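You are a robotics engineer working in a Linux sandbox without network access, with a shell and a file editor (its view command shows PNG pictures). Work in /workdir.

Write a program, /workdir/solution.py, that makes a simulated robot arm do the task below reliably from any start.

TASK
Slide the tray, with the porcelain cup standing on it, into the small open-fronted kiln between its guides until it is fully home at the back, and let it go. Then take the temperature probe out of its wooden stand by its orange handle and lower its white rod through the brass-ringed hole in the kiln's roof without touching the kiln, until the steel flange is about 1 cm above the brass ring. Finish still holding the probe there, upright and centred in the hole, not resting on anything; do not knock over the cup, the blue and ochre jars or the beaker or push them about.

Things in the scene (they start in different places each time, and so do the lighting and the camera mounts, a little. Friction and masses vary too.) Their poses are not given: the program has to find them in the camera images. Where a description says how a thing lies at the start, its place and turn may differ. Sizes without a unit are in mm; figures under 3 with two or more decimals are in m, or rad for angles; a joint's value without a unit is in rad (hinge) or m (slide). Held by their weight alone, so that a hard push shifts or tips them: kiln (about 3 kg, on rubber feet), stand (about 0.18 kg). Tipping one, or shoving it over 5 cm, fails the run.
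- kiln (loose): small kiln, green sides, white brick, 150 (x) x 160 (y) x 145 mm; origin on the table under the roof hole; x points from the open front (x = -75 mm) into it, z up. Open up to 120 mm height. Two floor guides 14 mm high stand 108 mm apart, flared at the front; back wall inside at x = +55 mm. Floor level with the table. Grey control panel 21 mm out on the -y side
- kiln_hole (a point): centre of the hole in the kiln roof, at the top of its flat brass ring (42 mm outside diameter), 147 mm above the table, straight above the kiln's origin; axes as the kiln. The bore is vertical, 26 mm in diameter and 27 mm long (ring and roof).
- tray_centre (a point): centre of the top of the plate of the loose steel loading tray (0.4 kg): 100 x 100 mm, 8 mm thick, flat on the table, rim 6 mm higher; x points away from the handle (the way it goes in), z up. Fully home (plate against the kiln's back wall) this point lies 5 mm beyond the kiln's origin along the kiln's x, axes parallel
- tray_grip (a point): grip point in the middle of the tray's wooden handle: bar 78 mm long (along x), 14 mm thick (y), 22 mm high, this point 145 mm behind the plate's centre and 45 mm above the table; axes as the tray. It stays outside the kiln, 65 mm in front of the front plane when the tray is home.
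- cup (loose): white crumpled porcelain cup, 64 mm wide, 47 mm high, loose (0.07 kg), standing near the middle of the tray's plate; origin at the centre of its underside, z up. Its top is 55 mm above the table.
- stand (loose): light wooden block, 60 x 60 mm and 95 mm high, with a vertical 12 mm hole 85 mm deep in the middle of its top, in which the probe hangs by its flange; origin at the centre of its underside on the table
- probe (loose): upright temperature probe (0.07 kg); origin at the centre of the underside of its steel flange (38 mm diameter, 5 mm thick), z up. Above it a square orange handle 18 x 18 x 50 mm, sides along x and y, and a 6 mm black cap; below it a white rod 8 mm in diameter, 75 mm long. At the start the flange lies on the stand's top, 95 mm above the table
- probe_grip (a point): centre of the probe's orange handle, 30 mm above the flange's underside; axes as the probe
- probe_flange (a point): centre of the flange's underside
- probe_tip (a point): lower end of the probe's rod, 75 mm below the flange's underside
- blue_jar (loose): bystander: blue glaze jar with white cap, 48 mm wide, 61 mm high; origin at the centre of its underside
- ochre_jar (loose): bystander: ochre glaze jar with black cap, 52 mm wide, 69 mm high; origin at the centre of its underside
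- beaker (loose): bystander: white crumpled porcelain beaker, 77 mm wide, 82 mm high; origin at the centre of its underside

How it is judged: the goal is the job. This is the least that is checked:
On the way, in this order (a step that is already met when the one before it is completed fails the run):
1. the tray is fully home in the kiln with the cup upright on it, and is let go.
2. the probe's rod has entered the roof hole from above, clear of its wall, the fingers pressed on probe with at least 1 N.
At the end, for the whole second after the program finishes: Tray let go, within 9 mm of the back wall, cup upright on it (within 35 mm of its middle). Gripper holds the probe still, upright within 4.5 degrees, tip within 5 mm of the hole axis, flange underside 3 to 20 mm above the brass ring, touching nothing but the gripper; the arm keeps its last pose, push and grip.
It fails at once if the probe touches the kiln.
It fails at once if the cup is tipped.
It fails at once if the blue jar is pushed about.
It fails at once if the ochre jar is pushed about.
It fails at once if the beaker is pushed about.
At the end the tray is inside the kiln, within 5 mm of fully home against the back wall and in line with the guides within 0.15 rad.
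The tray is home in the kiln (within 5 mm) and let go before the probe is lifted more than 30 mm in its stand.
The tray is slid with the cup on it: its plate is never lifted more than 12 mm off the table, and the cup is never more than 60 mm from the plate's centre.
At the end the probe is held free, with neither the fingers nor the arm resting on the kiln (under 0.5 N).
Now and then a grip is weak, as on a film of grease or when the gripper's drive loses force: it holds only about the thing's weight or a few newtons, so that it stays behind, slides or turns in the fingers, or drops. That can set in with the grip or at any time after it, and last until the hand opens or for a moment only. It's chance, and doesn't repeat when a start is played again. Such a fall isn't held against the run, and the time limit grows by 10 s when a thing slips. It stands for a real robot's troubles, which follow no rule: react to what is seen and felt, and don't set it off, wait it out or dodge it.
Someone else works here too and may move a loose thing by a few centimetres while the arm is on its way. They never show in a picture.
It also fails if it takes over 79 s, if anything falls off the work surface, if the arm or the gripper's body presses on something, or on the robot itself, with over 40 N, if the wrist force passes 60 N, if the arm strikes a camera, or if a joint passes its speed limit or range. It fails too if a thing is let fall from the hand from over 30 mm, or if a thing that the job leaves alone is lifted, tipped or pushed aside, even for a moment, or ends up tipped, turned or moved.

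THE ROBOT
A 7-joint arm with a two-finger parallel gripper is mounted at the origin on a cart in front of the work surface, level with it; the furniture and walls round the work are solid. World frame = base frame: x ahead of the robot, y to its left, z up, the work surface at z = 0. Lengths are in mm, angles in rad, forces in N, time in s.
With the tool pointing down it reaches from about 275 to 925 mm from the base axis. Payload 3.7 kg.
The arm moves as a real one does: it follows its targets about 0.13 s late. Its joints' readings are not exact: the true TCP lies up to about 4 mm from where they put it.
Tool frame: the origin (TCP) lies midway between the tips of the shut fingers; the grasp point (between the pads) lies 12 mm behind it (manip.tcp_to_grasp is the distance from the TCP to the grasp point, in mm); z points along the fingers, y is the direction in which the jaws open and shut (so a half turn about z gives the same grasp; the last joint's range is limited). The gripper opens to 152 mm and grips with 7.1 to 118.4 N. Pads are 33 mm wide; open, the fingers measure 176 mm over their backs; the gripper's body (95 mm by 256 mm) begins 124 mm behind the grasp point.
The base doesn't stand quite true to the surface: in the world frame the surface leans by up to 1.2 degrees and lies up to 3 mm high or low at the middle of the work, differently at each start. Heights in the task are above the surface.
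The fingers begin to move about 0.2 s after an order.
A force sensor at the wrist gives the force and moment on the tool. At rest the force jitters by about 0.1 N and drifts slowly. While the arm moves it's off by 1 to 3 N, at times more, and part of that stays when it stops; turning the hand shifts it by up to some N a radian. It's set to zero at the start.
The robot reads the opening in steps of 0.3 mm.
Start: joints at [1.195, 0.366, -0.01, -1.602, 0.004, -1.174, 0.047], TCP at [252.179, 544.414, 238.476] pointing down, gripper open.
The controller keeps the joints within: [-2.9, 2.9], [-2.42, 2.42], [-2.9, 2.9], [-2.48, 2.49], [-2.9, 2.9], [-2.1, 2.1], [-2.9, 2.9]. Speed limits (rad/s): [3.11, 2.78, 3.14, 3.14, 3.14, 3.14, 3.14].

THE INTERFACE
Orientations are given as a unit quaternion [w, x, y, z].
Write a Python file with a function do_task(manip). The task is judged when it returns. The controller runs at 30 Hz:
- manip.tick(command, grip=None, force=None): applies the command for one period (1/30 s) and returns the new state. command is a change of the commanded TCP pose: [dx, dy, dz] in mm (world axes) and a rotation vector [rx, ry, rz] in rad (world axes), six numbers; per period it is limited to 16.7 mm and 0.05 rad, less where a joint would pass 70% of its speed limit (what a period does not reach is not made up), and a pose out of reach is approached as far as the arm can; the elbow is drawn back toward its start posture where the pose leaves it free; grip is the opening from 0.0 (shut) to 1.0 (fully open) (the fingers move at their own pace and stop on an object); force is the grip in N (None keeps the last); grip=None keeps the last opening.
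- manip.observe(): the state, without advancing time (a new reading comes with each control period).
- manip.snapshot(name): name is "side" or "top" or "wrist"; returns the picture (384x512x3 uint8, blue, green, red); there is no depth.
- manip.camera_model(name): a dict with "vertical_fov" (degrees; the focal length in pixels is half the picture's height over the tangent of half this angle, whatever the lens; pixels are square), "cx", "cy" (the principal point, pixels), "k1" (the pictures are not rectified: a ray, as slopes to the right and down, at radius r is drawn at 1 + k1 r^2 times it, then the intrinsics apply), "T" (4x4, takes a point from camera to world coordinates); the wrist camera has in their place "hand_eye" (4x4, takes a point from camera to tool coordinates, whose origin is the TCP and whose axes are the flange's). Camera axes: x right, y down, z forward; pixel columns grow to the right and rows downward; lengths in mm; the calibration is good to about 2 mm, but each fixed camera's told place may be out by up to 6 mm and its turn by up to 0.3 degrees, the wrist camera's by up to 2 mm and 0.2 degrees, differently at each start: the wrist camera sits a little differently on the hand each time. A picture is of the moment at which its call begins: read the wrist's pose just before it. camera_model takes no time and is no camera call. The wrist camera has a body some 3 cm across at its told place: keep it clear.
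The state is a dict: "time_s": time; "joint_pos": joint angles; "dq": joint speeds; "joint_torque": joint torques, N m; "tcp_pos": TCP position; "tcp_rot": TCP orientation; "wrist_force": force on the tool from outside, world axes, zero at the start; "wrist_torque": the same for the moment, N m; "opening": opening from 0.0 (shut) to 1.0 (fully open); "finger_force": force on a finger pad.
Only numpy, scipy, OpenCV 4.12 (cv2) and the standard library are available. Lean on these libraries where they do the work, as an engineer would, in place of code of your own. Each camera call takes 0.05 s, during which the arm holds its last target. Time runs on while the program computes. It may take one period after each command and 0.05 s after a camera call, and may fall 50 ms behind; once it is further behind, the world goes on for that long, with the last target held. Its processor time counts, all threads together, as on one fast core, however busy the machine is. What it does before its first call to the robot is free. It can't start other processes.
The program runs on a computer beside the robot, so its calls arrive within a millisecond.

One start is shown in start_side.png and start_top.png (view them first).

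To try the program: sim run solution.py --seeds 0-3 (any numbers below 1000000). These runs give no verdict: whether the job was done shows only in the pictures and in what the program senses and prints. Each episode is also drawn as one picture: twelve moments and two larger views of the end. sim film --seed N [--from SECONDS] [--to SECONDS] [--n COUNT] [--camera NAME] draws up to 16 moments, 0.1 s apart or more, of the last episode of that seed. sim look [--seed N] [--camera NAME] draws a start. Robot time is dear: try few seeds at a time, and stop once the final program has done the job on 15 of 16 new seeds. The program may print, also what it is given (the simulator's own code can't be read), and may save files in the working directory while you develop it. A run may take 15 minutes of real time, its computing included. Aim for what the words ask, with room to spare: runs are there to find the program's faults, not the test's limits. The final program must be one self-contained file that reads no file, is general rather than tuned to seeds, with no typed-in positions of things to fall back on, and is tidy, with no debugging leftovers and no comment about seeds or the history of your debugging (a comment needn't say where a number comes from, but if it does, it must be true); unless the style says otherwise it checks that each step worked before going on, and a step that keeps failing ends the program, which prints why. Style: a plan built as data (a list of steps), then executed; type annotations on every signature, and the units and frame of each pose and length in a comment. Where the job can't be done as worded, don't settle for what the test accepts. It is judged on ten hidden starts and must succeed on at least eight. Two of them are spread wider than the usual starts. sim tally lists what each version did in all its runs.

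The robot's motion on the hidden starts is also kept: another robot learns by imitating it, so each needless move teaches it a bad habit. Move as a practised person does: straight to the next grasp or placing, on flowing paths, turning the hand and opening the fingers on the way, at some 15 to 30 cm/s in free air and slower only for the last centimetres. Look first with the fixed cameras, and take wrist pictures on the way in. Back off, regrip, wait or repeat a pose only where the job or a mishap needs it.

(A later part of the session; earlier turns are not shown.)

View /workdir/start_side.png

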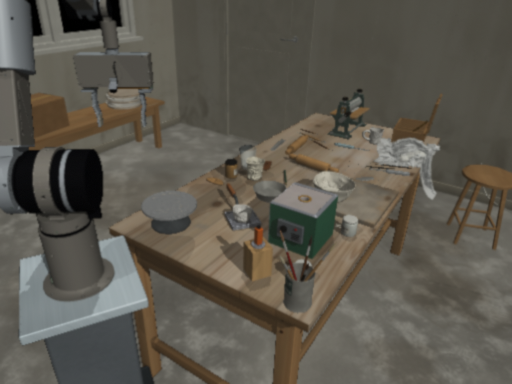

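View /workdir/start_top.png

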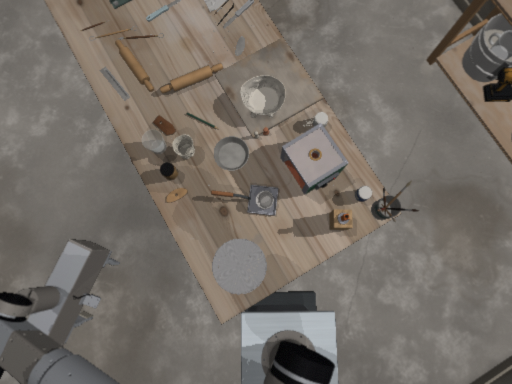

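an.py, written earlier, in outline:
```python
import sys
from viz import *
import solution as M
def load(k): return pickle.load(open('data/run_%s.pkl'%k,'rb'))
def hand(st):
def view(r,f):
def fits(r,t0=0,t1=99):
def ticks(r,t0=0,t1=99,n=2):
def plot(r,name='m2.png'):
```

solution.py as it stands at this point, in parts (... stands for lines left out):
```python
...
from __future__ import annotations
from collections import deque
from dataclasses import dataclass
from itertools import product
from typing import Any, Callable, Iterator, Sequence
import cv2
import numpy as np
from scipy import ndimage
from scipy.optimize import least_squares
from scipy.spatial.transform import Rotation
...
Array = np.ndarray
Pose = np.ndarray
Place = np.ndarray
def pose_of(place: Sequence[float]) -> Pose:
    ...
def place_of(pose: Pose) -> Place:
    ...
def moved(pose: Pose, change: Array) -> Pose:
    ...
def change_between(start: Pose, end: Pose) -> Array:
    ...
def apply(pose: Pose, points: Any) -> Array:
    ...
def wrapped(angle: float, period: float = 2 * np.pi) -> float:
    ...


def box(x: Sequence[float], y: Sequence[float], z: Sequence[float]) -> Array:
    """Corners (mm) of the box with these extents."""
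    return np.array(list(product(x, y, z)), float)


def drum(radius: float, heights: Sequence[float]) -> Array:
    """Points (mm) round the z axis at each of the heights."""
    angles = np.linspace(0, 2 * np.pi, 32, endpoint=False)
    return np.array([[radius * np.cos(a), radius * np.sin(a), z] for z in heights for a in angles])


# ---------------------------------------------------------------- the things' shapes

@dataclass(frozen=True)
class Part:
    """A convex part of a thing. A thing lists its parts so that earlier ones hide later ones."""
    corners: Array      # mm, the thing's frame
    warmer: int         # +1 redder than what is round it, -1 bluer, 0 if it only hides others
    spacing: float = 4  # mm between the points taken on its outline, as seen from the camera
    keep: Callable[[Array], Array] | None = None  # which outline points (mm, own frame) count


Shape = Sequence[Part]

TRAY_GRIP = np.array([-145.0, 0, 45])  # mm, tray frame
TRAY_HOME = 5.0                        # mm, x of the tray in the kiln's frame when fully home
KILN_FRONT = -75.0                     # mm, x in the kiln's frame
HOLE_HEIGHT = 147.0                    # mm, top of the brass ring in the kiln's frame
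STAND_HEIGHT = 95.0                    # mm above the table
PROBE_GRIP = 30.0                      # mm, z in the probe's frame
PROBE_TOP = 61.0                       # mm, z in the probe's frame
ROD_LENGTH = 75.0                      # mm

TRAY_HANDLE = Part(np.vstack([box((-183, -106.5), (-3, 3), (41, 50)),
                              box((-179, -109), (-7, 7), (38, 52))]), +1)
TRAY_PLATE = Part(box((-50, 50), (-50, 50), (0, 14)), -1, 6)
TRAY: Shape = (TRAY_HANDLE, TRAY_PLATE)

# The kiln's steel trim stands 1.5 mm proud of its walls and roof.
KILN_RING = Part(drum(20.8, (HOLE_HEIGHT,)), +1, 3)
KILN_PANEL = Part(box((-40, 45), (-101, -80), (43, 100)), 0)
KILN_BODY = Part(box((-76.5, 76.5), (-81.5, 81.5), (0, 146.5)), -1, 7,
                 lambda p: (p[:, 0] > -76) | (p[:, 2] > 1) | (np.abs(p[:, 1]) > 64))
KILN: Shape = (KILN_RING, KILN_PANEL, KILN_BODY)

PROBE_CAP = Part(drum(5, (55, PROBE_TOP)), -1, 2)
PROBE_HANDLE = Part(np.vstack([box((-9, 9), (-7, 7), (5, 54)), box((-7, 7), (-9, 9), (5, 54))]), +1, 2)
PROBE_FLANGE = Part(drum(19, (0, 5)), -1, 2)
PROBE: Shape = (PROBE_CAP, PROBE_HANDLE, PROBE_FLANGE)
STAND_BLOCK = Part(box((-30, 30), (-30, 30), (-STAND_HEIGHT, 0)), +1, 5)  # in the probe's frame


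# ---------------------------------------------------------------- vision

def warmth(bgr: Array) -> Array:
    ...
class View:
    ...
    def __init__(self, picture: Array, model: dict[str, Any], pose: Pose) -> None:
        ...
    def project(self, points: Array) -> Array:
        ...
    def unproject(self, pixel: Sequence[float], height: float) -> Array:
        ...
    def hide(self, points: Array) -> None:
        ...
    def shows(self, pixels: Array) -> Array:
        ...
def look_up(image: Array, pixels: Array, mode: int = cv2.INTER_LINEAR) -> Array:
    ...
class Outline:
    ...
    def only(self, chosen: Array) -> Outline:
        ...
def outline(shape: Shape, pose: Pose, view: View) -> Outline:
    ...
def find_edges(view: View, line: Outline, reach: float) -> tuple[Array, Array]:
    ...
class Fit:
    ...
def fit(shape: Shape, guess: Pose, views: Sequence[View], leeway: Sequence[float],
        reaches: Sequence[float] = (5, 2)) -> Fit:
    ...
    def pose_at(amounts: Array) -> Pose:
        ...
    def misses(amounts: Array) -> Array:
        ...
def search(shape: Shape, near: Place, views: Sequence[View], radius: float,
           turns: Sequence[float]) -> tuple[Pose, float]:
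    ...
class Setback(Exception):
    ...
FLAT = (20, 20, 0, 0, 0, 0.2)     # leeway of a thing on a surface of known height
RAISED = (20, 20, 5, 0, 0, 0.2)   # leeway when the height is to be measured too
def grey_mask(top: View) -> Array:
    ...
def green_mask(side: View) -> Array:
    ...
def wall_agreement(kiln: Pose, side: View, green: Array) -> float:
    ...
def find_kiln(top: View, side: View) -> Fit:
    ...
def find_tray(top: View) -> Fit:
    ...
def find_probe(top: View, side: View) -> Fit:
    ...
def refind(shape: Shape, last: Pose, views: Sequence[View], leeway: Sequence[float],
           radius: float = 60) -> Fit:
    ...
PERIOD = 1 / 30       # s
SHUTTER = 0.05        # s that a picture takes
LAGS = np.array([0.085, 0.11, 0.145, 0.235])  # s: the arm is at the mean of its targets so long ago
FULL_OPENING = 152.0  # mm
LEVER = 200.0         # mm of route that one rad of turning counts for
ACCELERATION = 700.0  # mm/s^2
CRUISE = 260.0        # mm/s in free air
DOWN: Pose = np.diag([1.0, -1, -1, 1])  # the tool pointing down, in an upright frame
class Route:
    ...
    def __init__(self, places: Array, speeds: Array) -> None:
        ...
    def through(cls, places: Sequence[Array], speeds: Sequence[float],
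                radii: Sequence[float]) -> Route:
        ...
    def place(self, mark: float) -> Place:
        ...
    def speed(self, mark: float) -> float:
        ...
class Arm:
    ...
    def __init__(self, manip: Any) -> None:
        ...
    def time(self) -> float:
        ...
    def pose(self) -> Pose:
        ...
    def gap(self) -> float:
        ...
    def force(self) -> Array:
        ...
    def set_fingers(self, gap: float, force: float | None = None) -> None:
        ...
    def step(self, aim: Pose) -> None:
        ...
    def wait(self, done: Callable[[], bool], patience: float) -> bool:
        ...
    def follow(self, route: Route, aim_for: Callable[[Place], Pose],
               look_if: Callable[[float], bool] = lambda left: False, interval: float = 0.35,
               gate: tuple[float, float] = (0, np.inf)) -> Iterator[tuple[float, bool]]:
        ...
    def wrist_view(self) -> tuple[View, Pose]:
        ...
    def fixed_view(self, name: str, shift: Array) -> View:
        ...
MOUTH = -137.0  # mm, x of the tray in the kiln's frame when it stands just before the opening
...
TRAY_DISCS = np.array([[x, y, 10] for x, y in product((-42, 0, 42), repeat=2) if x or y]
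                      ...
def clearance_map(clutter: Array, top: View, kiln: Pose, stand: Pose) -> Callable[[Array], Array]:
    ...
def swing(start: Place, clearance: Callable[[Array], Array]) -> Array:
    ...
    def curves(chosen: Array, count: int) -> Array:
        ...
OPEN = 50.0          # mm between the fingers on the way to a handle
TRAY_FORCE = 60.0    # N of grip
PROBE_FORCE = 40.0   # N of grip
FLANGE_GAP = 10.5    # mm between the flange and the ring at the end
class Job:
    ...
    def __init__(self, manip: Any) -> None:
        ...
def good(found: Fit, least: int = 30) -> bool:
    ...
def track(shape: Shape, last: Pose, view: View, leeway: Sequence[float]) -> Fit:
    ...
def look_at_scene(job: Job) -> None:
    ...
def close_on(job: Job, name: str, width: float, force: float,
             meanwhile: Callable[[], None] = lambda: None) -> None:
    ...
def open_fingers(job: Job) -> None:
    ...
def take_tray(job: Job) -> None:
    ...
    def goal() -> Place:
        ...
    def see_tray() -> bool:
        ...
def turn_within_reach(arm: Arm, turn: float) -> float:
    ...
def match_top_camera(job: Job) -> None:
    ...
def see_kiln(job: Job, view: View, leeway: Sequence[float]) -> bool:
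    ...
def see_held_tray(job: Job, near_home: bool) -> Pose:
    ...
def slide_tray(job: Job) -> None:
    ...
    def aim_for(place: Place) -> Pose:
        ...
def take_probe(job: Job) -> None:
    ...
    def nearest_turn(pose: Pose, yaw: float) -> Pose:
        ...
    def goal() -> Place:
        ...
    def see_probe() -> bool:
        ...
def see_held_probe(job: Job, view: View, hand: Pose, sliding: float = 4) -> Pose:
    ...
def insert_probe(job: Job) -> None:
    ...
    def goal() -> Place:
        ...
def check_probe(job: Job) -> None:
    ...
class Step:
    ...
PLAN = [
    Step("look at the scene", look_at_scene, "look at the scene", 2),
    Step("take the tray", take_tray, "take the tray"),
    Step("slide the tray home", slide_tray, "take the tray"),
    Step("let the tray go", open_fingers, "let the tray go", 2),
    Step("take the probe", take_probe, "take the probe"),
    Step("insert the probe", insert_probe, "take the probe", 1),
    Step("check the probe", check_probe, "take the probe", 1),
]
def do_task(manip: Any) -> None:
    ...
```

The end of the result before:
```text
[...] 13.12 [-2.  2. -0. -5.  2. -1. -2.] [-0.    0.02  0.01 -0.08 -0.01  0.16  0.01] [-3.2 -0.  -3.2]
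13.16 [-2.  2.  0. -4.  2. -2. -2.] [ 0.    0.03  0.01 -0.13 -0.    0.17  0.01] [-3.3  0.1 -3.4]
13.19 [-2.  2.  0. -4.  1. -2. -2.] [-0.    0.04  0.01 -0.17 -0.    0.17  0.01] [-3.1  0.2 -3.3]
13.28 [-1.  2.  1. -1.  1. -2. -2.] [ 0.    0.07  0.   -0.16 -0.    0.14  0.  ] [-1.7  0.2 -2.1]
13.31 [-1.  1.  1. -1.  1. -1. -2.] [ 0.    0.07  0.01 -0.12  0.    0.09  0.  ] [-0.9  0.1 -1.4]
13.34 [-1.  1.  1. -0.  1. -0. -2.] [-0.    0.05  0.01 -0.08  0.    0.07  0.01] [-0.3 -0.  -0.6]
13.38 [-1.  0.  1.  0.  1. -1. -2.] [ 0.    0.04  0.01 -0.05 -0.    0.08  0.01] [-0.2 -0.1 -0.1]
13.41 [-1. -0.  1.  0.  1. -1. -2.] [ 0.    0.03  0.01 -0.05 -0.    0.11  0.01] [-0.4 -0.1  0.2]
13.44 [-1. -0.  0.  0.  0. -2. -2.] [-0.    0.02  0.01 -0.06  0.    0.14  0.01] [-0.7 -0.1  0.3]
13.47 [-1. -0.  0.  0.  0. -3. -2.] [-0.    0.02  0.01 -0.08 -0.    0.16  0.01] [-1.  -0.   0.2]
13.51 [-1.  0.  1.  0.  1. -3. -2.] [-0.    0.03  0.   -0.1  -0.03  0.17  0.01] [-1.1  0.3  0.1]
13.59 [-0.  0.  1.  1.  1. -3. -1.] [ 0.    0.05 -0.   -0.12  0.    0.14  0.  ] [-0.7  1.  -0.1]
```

```bash
cd /workdir; cat > t7.py <<'E'
from an import *
from solution import *
from scipy.optimize import least_squares
keys=[344218,366734,316809,362143,320648,348301,324749]
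def shape(p):
  hw,c,zt,zb,cr,cz,fr,bev=p
  sq=lambda hw,z:np.array([[sx*(hw-c)+c*np.cos(a)*sx,sy*(hw-c)+c*np.sin(a)*sy,z] for sx in(-1,1) for sy in (-1,1) for a in (0,np.pi/4,np.pi/2)])
  return (Part(drum(cr,(55,cz)),-1,1.5),Part(np.vstack([sq(hw,zb),sq(hw,zt-2),sq(hw-bev,zt)]),1,1.5),Part(drum(fr,(0,5)),-1,2))
p0=np.array([9,2.5,55,5,5,61,19,1.]);fr=[]
blk=(Part(drum(19,(0,61)),0),STAND_BLOCK)
for k in keys:
  r=load(k);row=[]
  for f in r['fits']:
    if f['shape'][-1]=='STAND_BLOCK' and r['pics'][f['idx']]['name']=='wrist':
      v=view(r,f);b=fit(blk,f['pose'],[v],RAISED);fs=[fit(shape(p0),b.pose@pose_of([0,0,0,a]),[v],(3,3,0,0,0,.3),(4,2,2)) for a in np.radians([-30,-15,0,15,30,45])]
      g=max(fs,key=lambda x:x.share);fr.append((v,g.pose));row.append((place_of(np.linalg.inv(b.pose)@g.pose)[[0,1,3]]*[1,1,57.3]).round(1).tolist()+[round(b.pose[2,3],1),round(g.share,2)])
  print(k,row)
p=p0.copy()
for it in range(3):
  A=[];B=[]
  for i,(v,pose) in enumerate(fr):
    pose=fit(shape(p),pose,[v],(3,3,0,0,0,.3),(2,2)).pose;fr[i]=(v,pose)
    L=outline(shape(p),pose,v);L=L.only(v.shows(L.pixels));off,ok=find_edges(v,L,2);B.append((L.pixels+off[:,None]*L.normals)[ok])
  def res(p):
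    out=[]
    for (v,pose),E in zip(fr,B):
      d=[]
      for part in shape(p):
        h=cv2.convexHull(v.project(apply(pose,part.corners)).astype(np.float32))[:,0].astype(float);s=np.roll(h,-1,0)-h;n=s[:,::-1]*[1,-1]/(np.linalg.norm(s,axis=1,keepdims=True)+1e-9)
        d.append((E@n.T-(h*n).sum(1)).max(1))
      d=np.array(d);out.append(d[np.abs(d).argmin(0),np.arange(len(E))])
    return np.r_[np.concatenate(out),(p-p0)*1]
  f=least_squares(res,p,loss='cauchy',f_scale=.4,diff_step=1e-2,max_nfev=10);p=f.x;print(p,f.cost,np.median(np.abs(f.fun)))
sheet([overlay(M,v,[(shape(p),pose)],7,64) for v,pose in fr[-15:]],5)
# tray handle ends
for k in keys[:4]:
  r=load(k)
  for f in r['fits'][6:14]:
    if f['shape'][0]=='TRAY_HANDLE' and r['pics'][f['idx']]['name']=='wrist':
      v=view(r,f);a=fit((TRAY_PLATE,),f['pose'],[v],FLAT);b=fit((TRAY_HANDLE,),a.pose,[v],FLAT);L=outline((TRAY_HANDLE,),a.pose,v);off,ok=find_edges(v,L,5)
      print((np.linalg.inv(a.pose)@b.pose@[-145,0,0,1])[:2]+[145,0],off[L.points[:,0]>-107.5],off[L.points[:,0]<-182],end=' | ')
  print()
E
OMP_NUM_THREADS=1 python3 t7.py
```

View /workdir/m.png

```text
344218 [[0.2, 0.3, -2.7, np.float64(96.4), 0.94], [0.6, 0.1, 0.2, np.float64(94.5), 0.98], [0.6, 0.3, -3.0, np.float64(95.4), 0.97]]
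366734 [[0.9, 0.5, -28.7, np.float64(94.9), 1.0], [1.5, -0.0, -3.8, np.float64(99.9), 0.82], [1.2, 0.3, -6.5, np.float64(96.0), 0.88]]
316809 [[-0.5, -1.8, -10.8, np.float64(92.6), 0.95], [-0.5, -0.8, -4.8, np.float64(91.2), 0.96], [-0.6, -0.5, -2.3, np.float64(90.2), 0.93]]
362143 [[-0.5, 1.3, -1.8, np.float64(101.9), 0.82], [-0.6, 0.4, 7.6, np.float64(99.6), 0.95], [-0.7, 0.6, 3.1, np.float64(99.6), 0.93]]
320648 [[0.7, -0.9, -19.9, np.float64(85.2), 0.9], [0.7, -0.9, -19.9, np.float64(85.2), 0.9], [1.3, -0.4, -1.0, np.float64(90.9), 0.76], [0.7, 0.2, 73.8, np.float64(85.6), 0.89]]
348301 [[0.2, 0.5, -1.1, np.float64(93.7), 0.9], [0.6, 0.4, 3.1, np.float64(98.2), 0.88], [0.4, 0.9, -3.7, np.float64(97.4), 0.93]]
324749 [[0.2, -0.1, -13.5, np.float64(92.2), 0.85], [1.0, -0.1, 2.0, np.float64(91.6), 0.81], [0.9, 0.1, 86.6, np.float64(91.6), 0.86]]
[ 8.95  3.13 53.14  7.2   5.04 56.79 18.8   1.  ] 105.12885436377104 0.20954098988553937
[ 8.86  3.2  53.16  7.16  5.07 56.86 18.77  1.  ] 86.52939758556394 0.19301933437304797
[ 8.79  3.13 53.33  6.95  5.07 57.07 18.78  1.  ] 84.28141472026769 0.1933315053989304
[0.17 0.62] [2.73 2.75 1.56] [0.17 0.27] | [ 1.7  -0.35] [2.79 2.89] [-0.34 -0.73 -0.67] | [ 2.26 -0.06] [2.44 2.43] [-0.59 -0.52] | [ 1.81 -0.47] [2.23 2.02] [0.77 0.8 ] | [ 2.16 -0.64] [2.73 2.49] [0.82 0.39] | [ 2.26 -0.81] [2.87 2.53] [0.42 0.27] | 
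[-0.23  0.38] [5.55 0.47 3.66] [0.65 2.9 ] | [1.56 1.47] [3.09 2.67 2.21] [-1.27 -0.61] | [1.55 0.69] [1.93 1.82] [-0.4  -0.39] | [0.94 0.77] [1.67 1.59 1.5 ] [-0.51 -0.26] | [0.91 0.4 ] [0.99 0.97] [0.91 0.85] | [1.39 0.18] [1.67 1.68] [0.54 0.39] | 
[ 0.68 -0.87] [2.28 2.39 2.49] [-0.36 -0.48] | [ 1.72 -0.63] [1.77 1.8 ] [-0.17 -0.12] | [ 1.24 -0.64] [1.19 1.33 1.96] [0.59 0.25] | [ 1.11 -0.31] [1.21 0.97] [1.58 1.47] | [ 2.08 -0.24] [2.65 2.64] [0.73 0.54] | 
[0.33 0.78] [2.03 1.8  1.24] [-0.2   0.04] | [1.17 0.71] [1.31 1.4 ] [-0.5  -0.18] | [1.08 0.8 ] [1.49 1.26 1.41] [-0.76 -0.33  0.27] | [0.92 0.14] [1.02 0.75] [0.84 0.98] | [1.28 0.17] [1.39 1.32] [0.4  0.67] |
```

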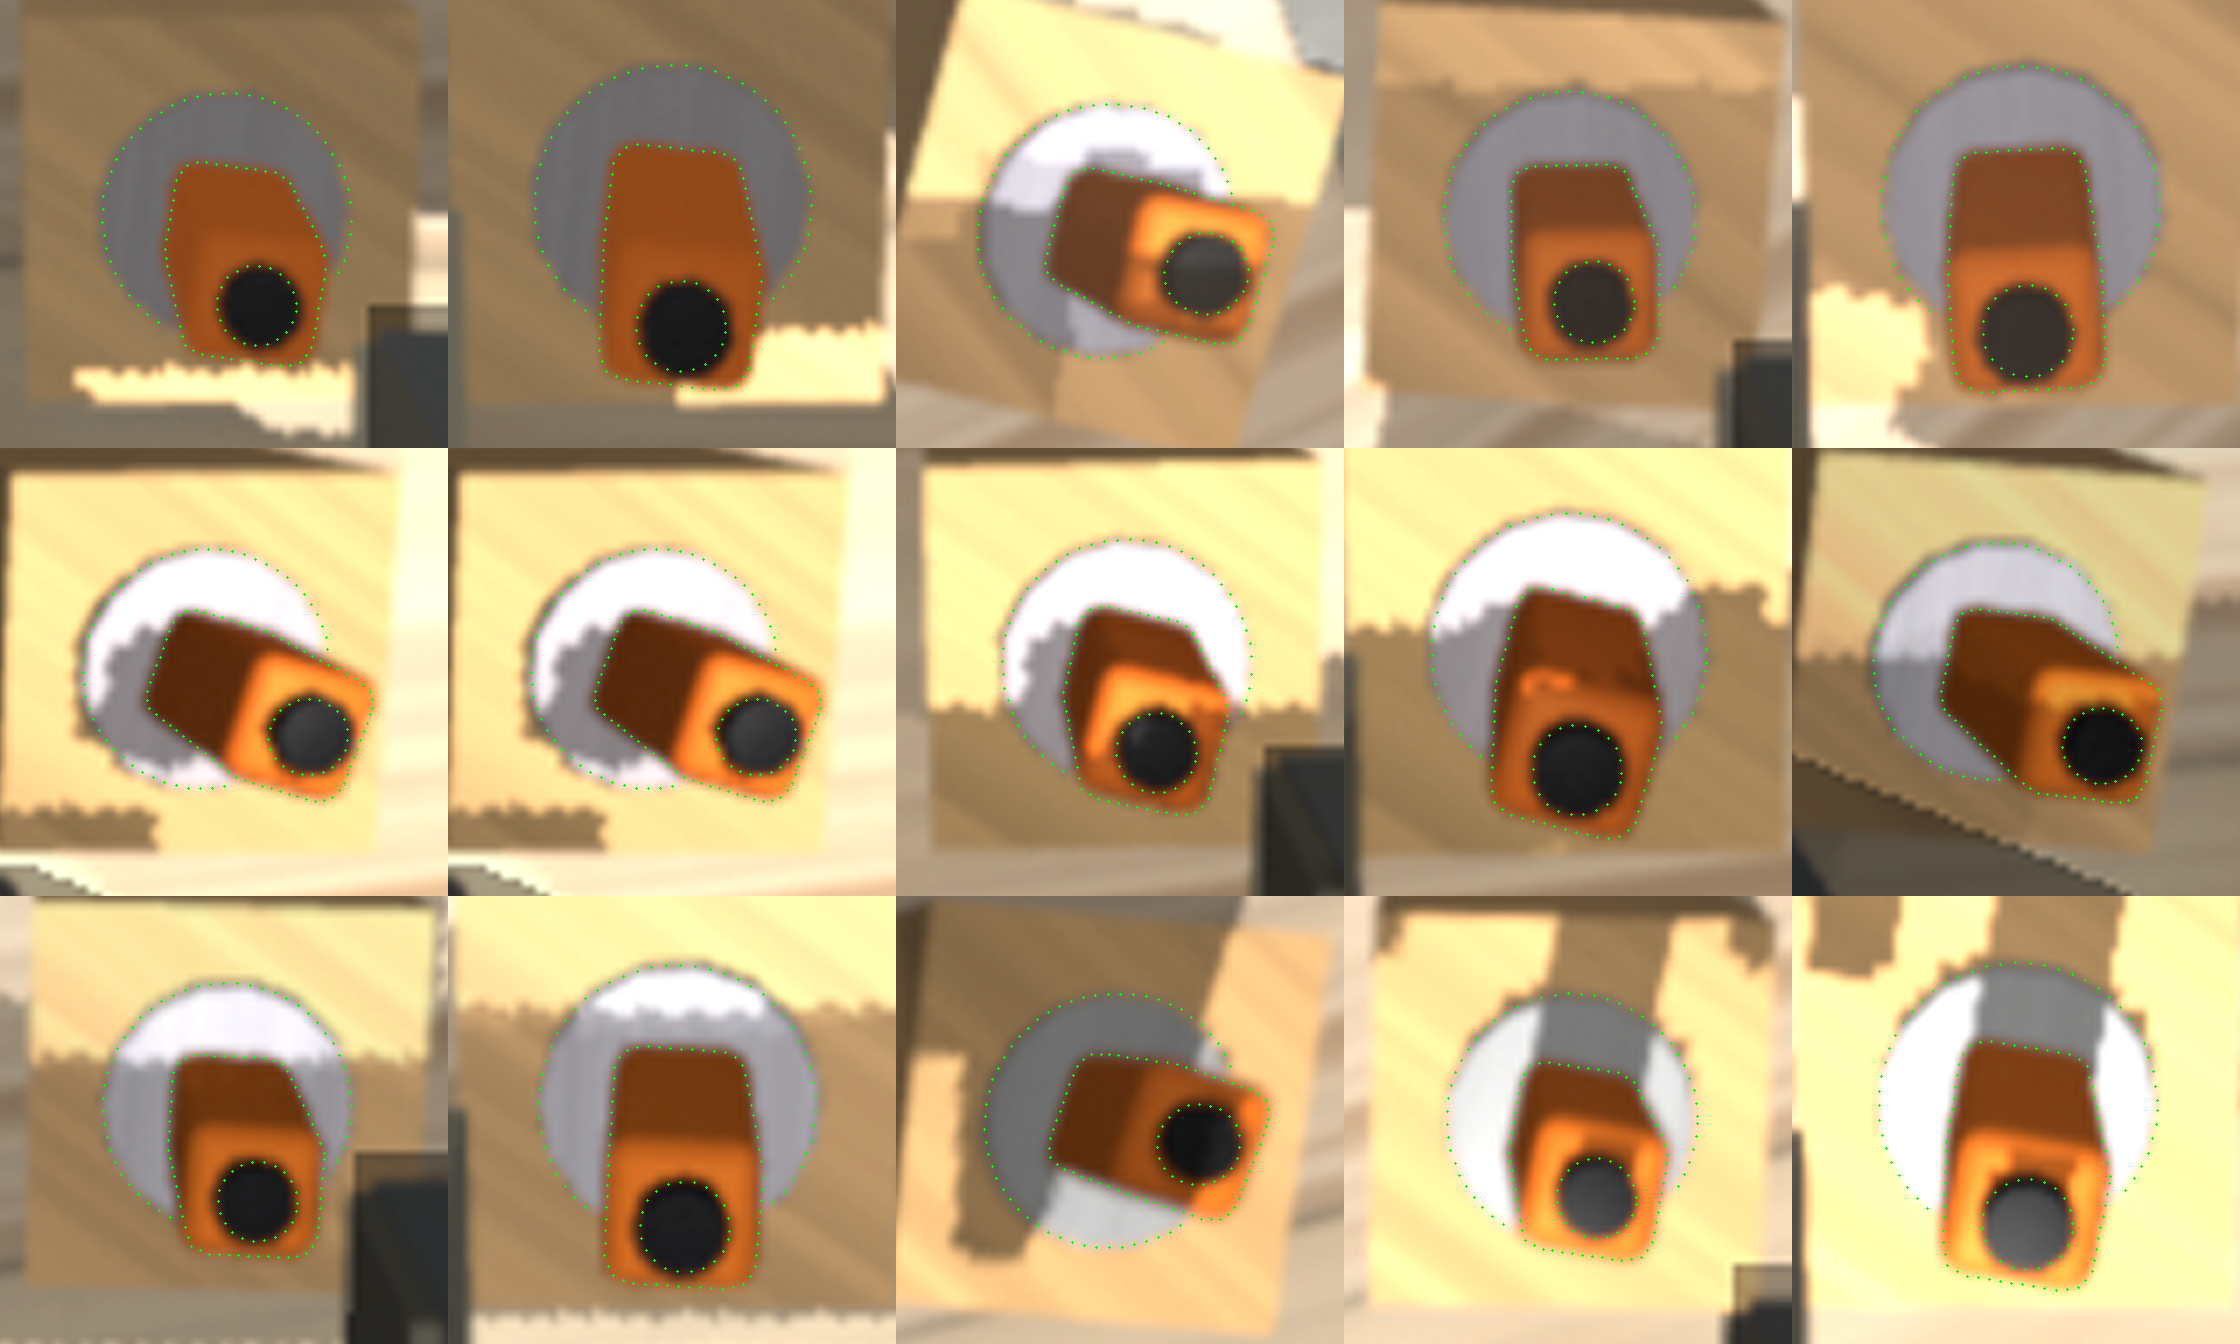

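```bash
cd /workdir; python3 - <<'E'
s=open('p1.py').read()
a=s.index('PROBE_CAP = Part'); b=s.index('PROBE: Shape')
s=s[:a]+'''PROBE_CAP = Part(drum(5.1, (55, 57)), -1, 1.5)
PROBE_HANDLE = Part((box((-5.7, 5.7), (-5.7, 5.7), (0,))[:, None]
                     + np.vstack([drum(3.1, (7, 51.5), 8), drum(2.1, (53.5,), 8)])).reshape(-1, 3), +1, 1.5)
PROBE_FLANGE = Part(drum(18.8, (0, 5)), -1, 2)
'''+s[b:]
s=s.replace("def drum(radius: float, heights: Sequence[float]) -> Array:","def drum(radius: float, heights: Sequence[float], count: int = 32) -> Array:").replace("2 * np.pi, 32, endpoint","2 * np.pi, count, endpoint")
s=s.replace("box((-183, -106.5), (-3, 3), (41, 50))","box((-183, -105), (-3, 3), (41, 50))").replace("box((-179, -109), (-7, 7)","box((-179.5, -107.5), (-7, 7)")
open('p1.py','w').write(s)
E
cat p1.py p2.py > solution.py
cat > t8.py <<'E'
from an import *
from solution import *
keys=[344218,366734,316809,362143,320648,348301,324749]
SYM=(PROBE_CAP,Part(PROBE_HANDLE.corners*[1.15,1.15,1],0),PROBE_FLANGE,STAND_BLOCK)
ims=[];im2=[]
for k in keys:
  r=load(k);V={};o=[]
  for f in r['fits']:
    if f['shape'][-1]=='STAND_BLOCK' and r['pics'][f['idx']]['name']=='wrist': V[f['idx']]=view(r,f);p=f['pose']
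  for v in V.values():
    b=fit(SYM,p,[v],RAISED,(5,2,2));g=fit(PROBE,b.pose,[v],(2,2,0,0,0,.3),(4,2,2));o.append((round(float(b.pose[2,3]),1),round(float(place_of(np.linalg.inv(b.pose)@g.pose)[3]*57.3))))
    if k in(366734,320648): ims.append(overlay(M,v,[(PROBE,g.pose)],7,64))
  m=fit(SYM,p,list(V.values()),RAISED,(5,2,2))
  H=[f for f in r['fits'] if f['shape']==['PROBE_CAP','PROBE_HANDLE','PROBE_FLANGE'] and r['pics'][f['idx']]['st']['finger_force']>5]
  h0=hand(r['pics'][H[0]['idx']]['st']);held=np.linalg.inv(h0)@H[0]['pose'];z=[]
  for f in H:
    h=hand(r['pics'][f['idx']]['st']);g=fit(PROBE,h@held,[view(r,f)],(4,1,6,0,.08,.2),(4,2,2));q=np.linalg.inv(h)@g.pose;z.append([q[0,3],q[2,3],q[0,2]*57.3,q[1,0]*57.3])
  z=np.array(z)
  # side camera
  s=r['pics'][-1];sv=View(s['img'],s['model'],s['model']['T']);kl=[f for f in r['fits'] if f['shape'][0]=='KILN_RING'][-1]['pose']
  kk=refind(KILN,kl,[sv],FLAT,20);sv.pose=moved(sv.pose,np.r_[kl[:3,3]-kk.pose[:3,3],0,0,0]);h=hand(s['st'])
  low=Part(PROBE_HANDLE.corners,1,1,lambda p:p[:,2]<9)
  g=fit((low,PROBE_FLANGE),h@held,[sv],(2,2,6,0,0,0),(3,2,2));im2.append(overlay(M,sv,[((low,PROBE_FLANGE),g.pose),((KILN_RING,),kl)],11,40))
  print(k,o,'multi %.1f'%m.pose[2,3],'-> heldz %.1f'%(h0[2,3]-m.pose[2,3]),'inhand',z.mean(0),z.std(0),'side heldz %.1f'%(np.linalg.inv(h)@g.pose)[2,3])
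sheet(ims+im2,5)
E
OMP_NUM_THREADS=1 python3 t8.py
```

View /workdir/m.png

```text
344218 [(96.3, -4), (94.3, -4), (94.5, -4)] multi 99.1 -> heldz 11.7 inhand [-0.08 15.87 -0.01  0.51] [0.16 0.38 0.04 0.1 ] side heldz 17.4
366734 [(91.8, -4), (95.0, -9), (95.2, -10)] multi 96.7 -> heldz 13.5 inhand [ 3.07 11.02  1.05  3.14] [0.17 0.33 0.12 0.21] side heldz 20.8
316809 [(88.9, -6), (91.6, -9), (90.1, -7)] multi 92.2 -> heldz 11.4 inhand [3.12 7.8  0.15 1.37] [0.29 1.2  0.21 0.92] side heldz 12.2
362143 [(97.7, 3), (99.1, 4), (99.3, 3)] multi 101.3 -> heldz 11.5 inhand [ 1.42 14.12 -0.68 -0.21] [0.21 0.63 0.13 0.17] side heldz 15.4
320648 [(86.6, -17), (87.2, -14), (85.8, -16)] multi 90.2 -> heldz 10.8 inhand [ 2.7  10.44  0.45 11.48] [0.27 0.85 0.06 0.32] side heldz 11.0
348301 [(94.8, -2), (97.8, -2), (98.4, -5)] multi 101.7 -> heldz 9.1 inhand [ 2.18 13.16 -0.59  0.81] [0.17 0.44 0.05 0.16] side heldz 12.9
324749 [(91.6, -12), (90.1, -8), (89.7, -10)] multi 95.6 -> heldz 8.5 inhand [ 1.6  13.69 -0.09  6.2 ] [0.28 0.74 0.05 0.24] side heldz 13.7
```

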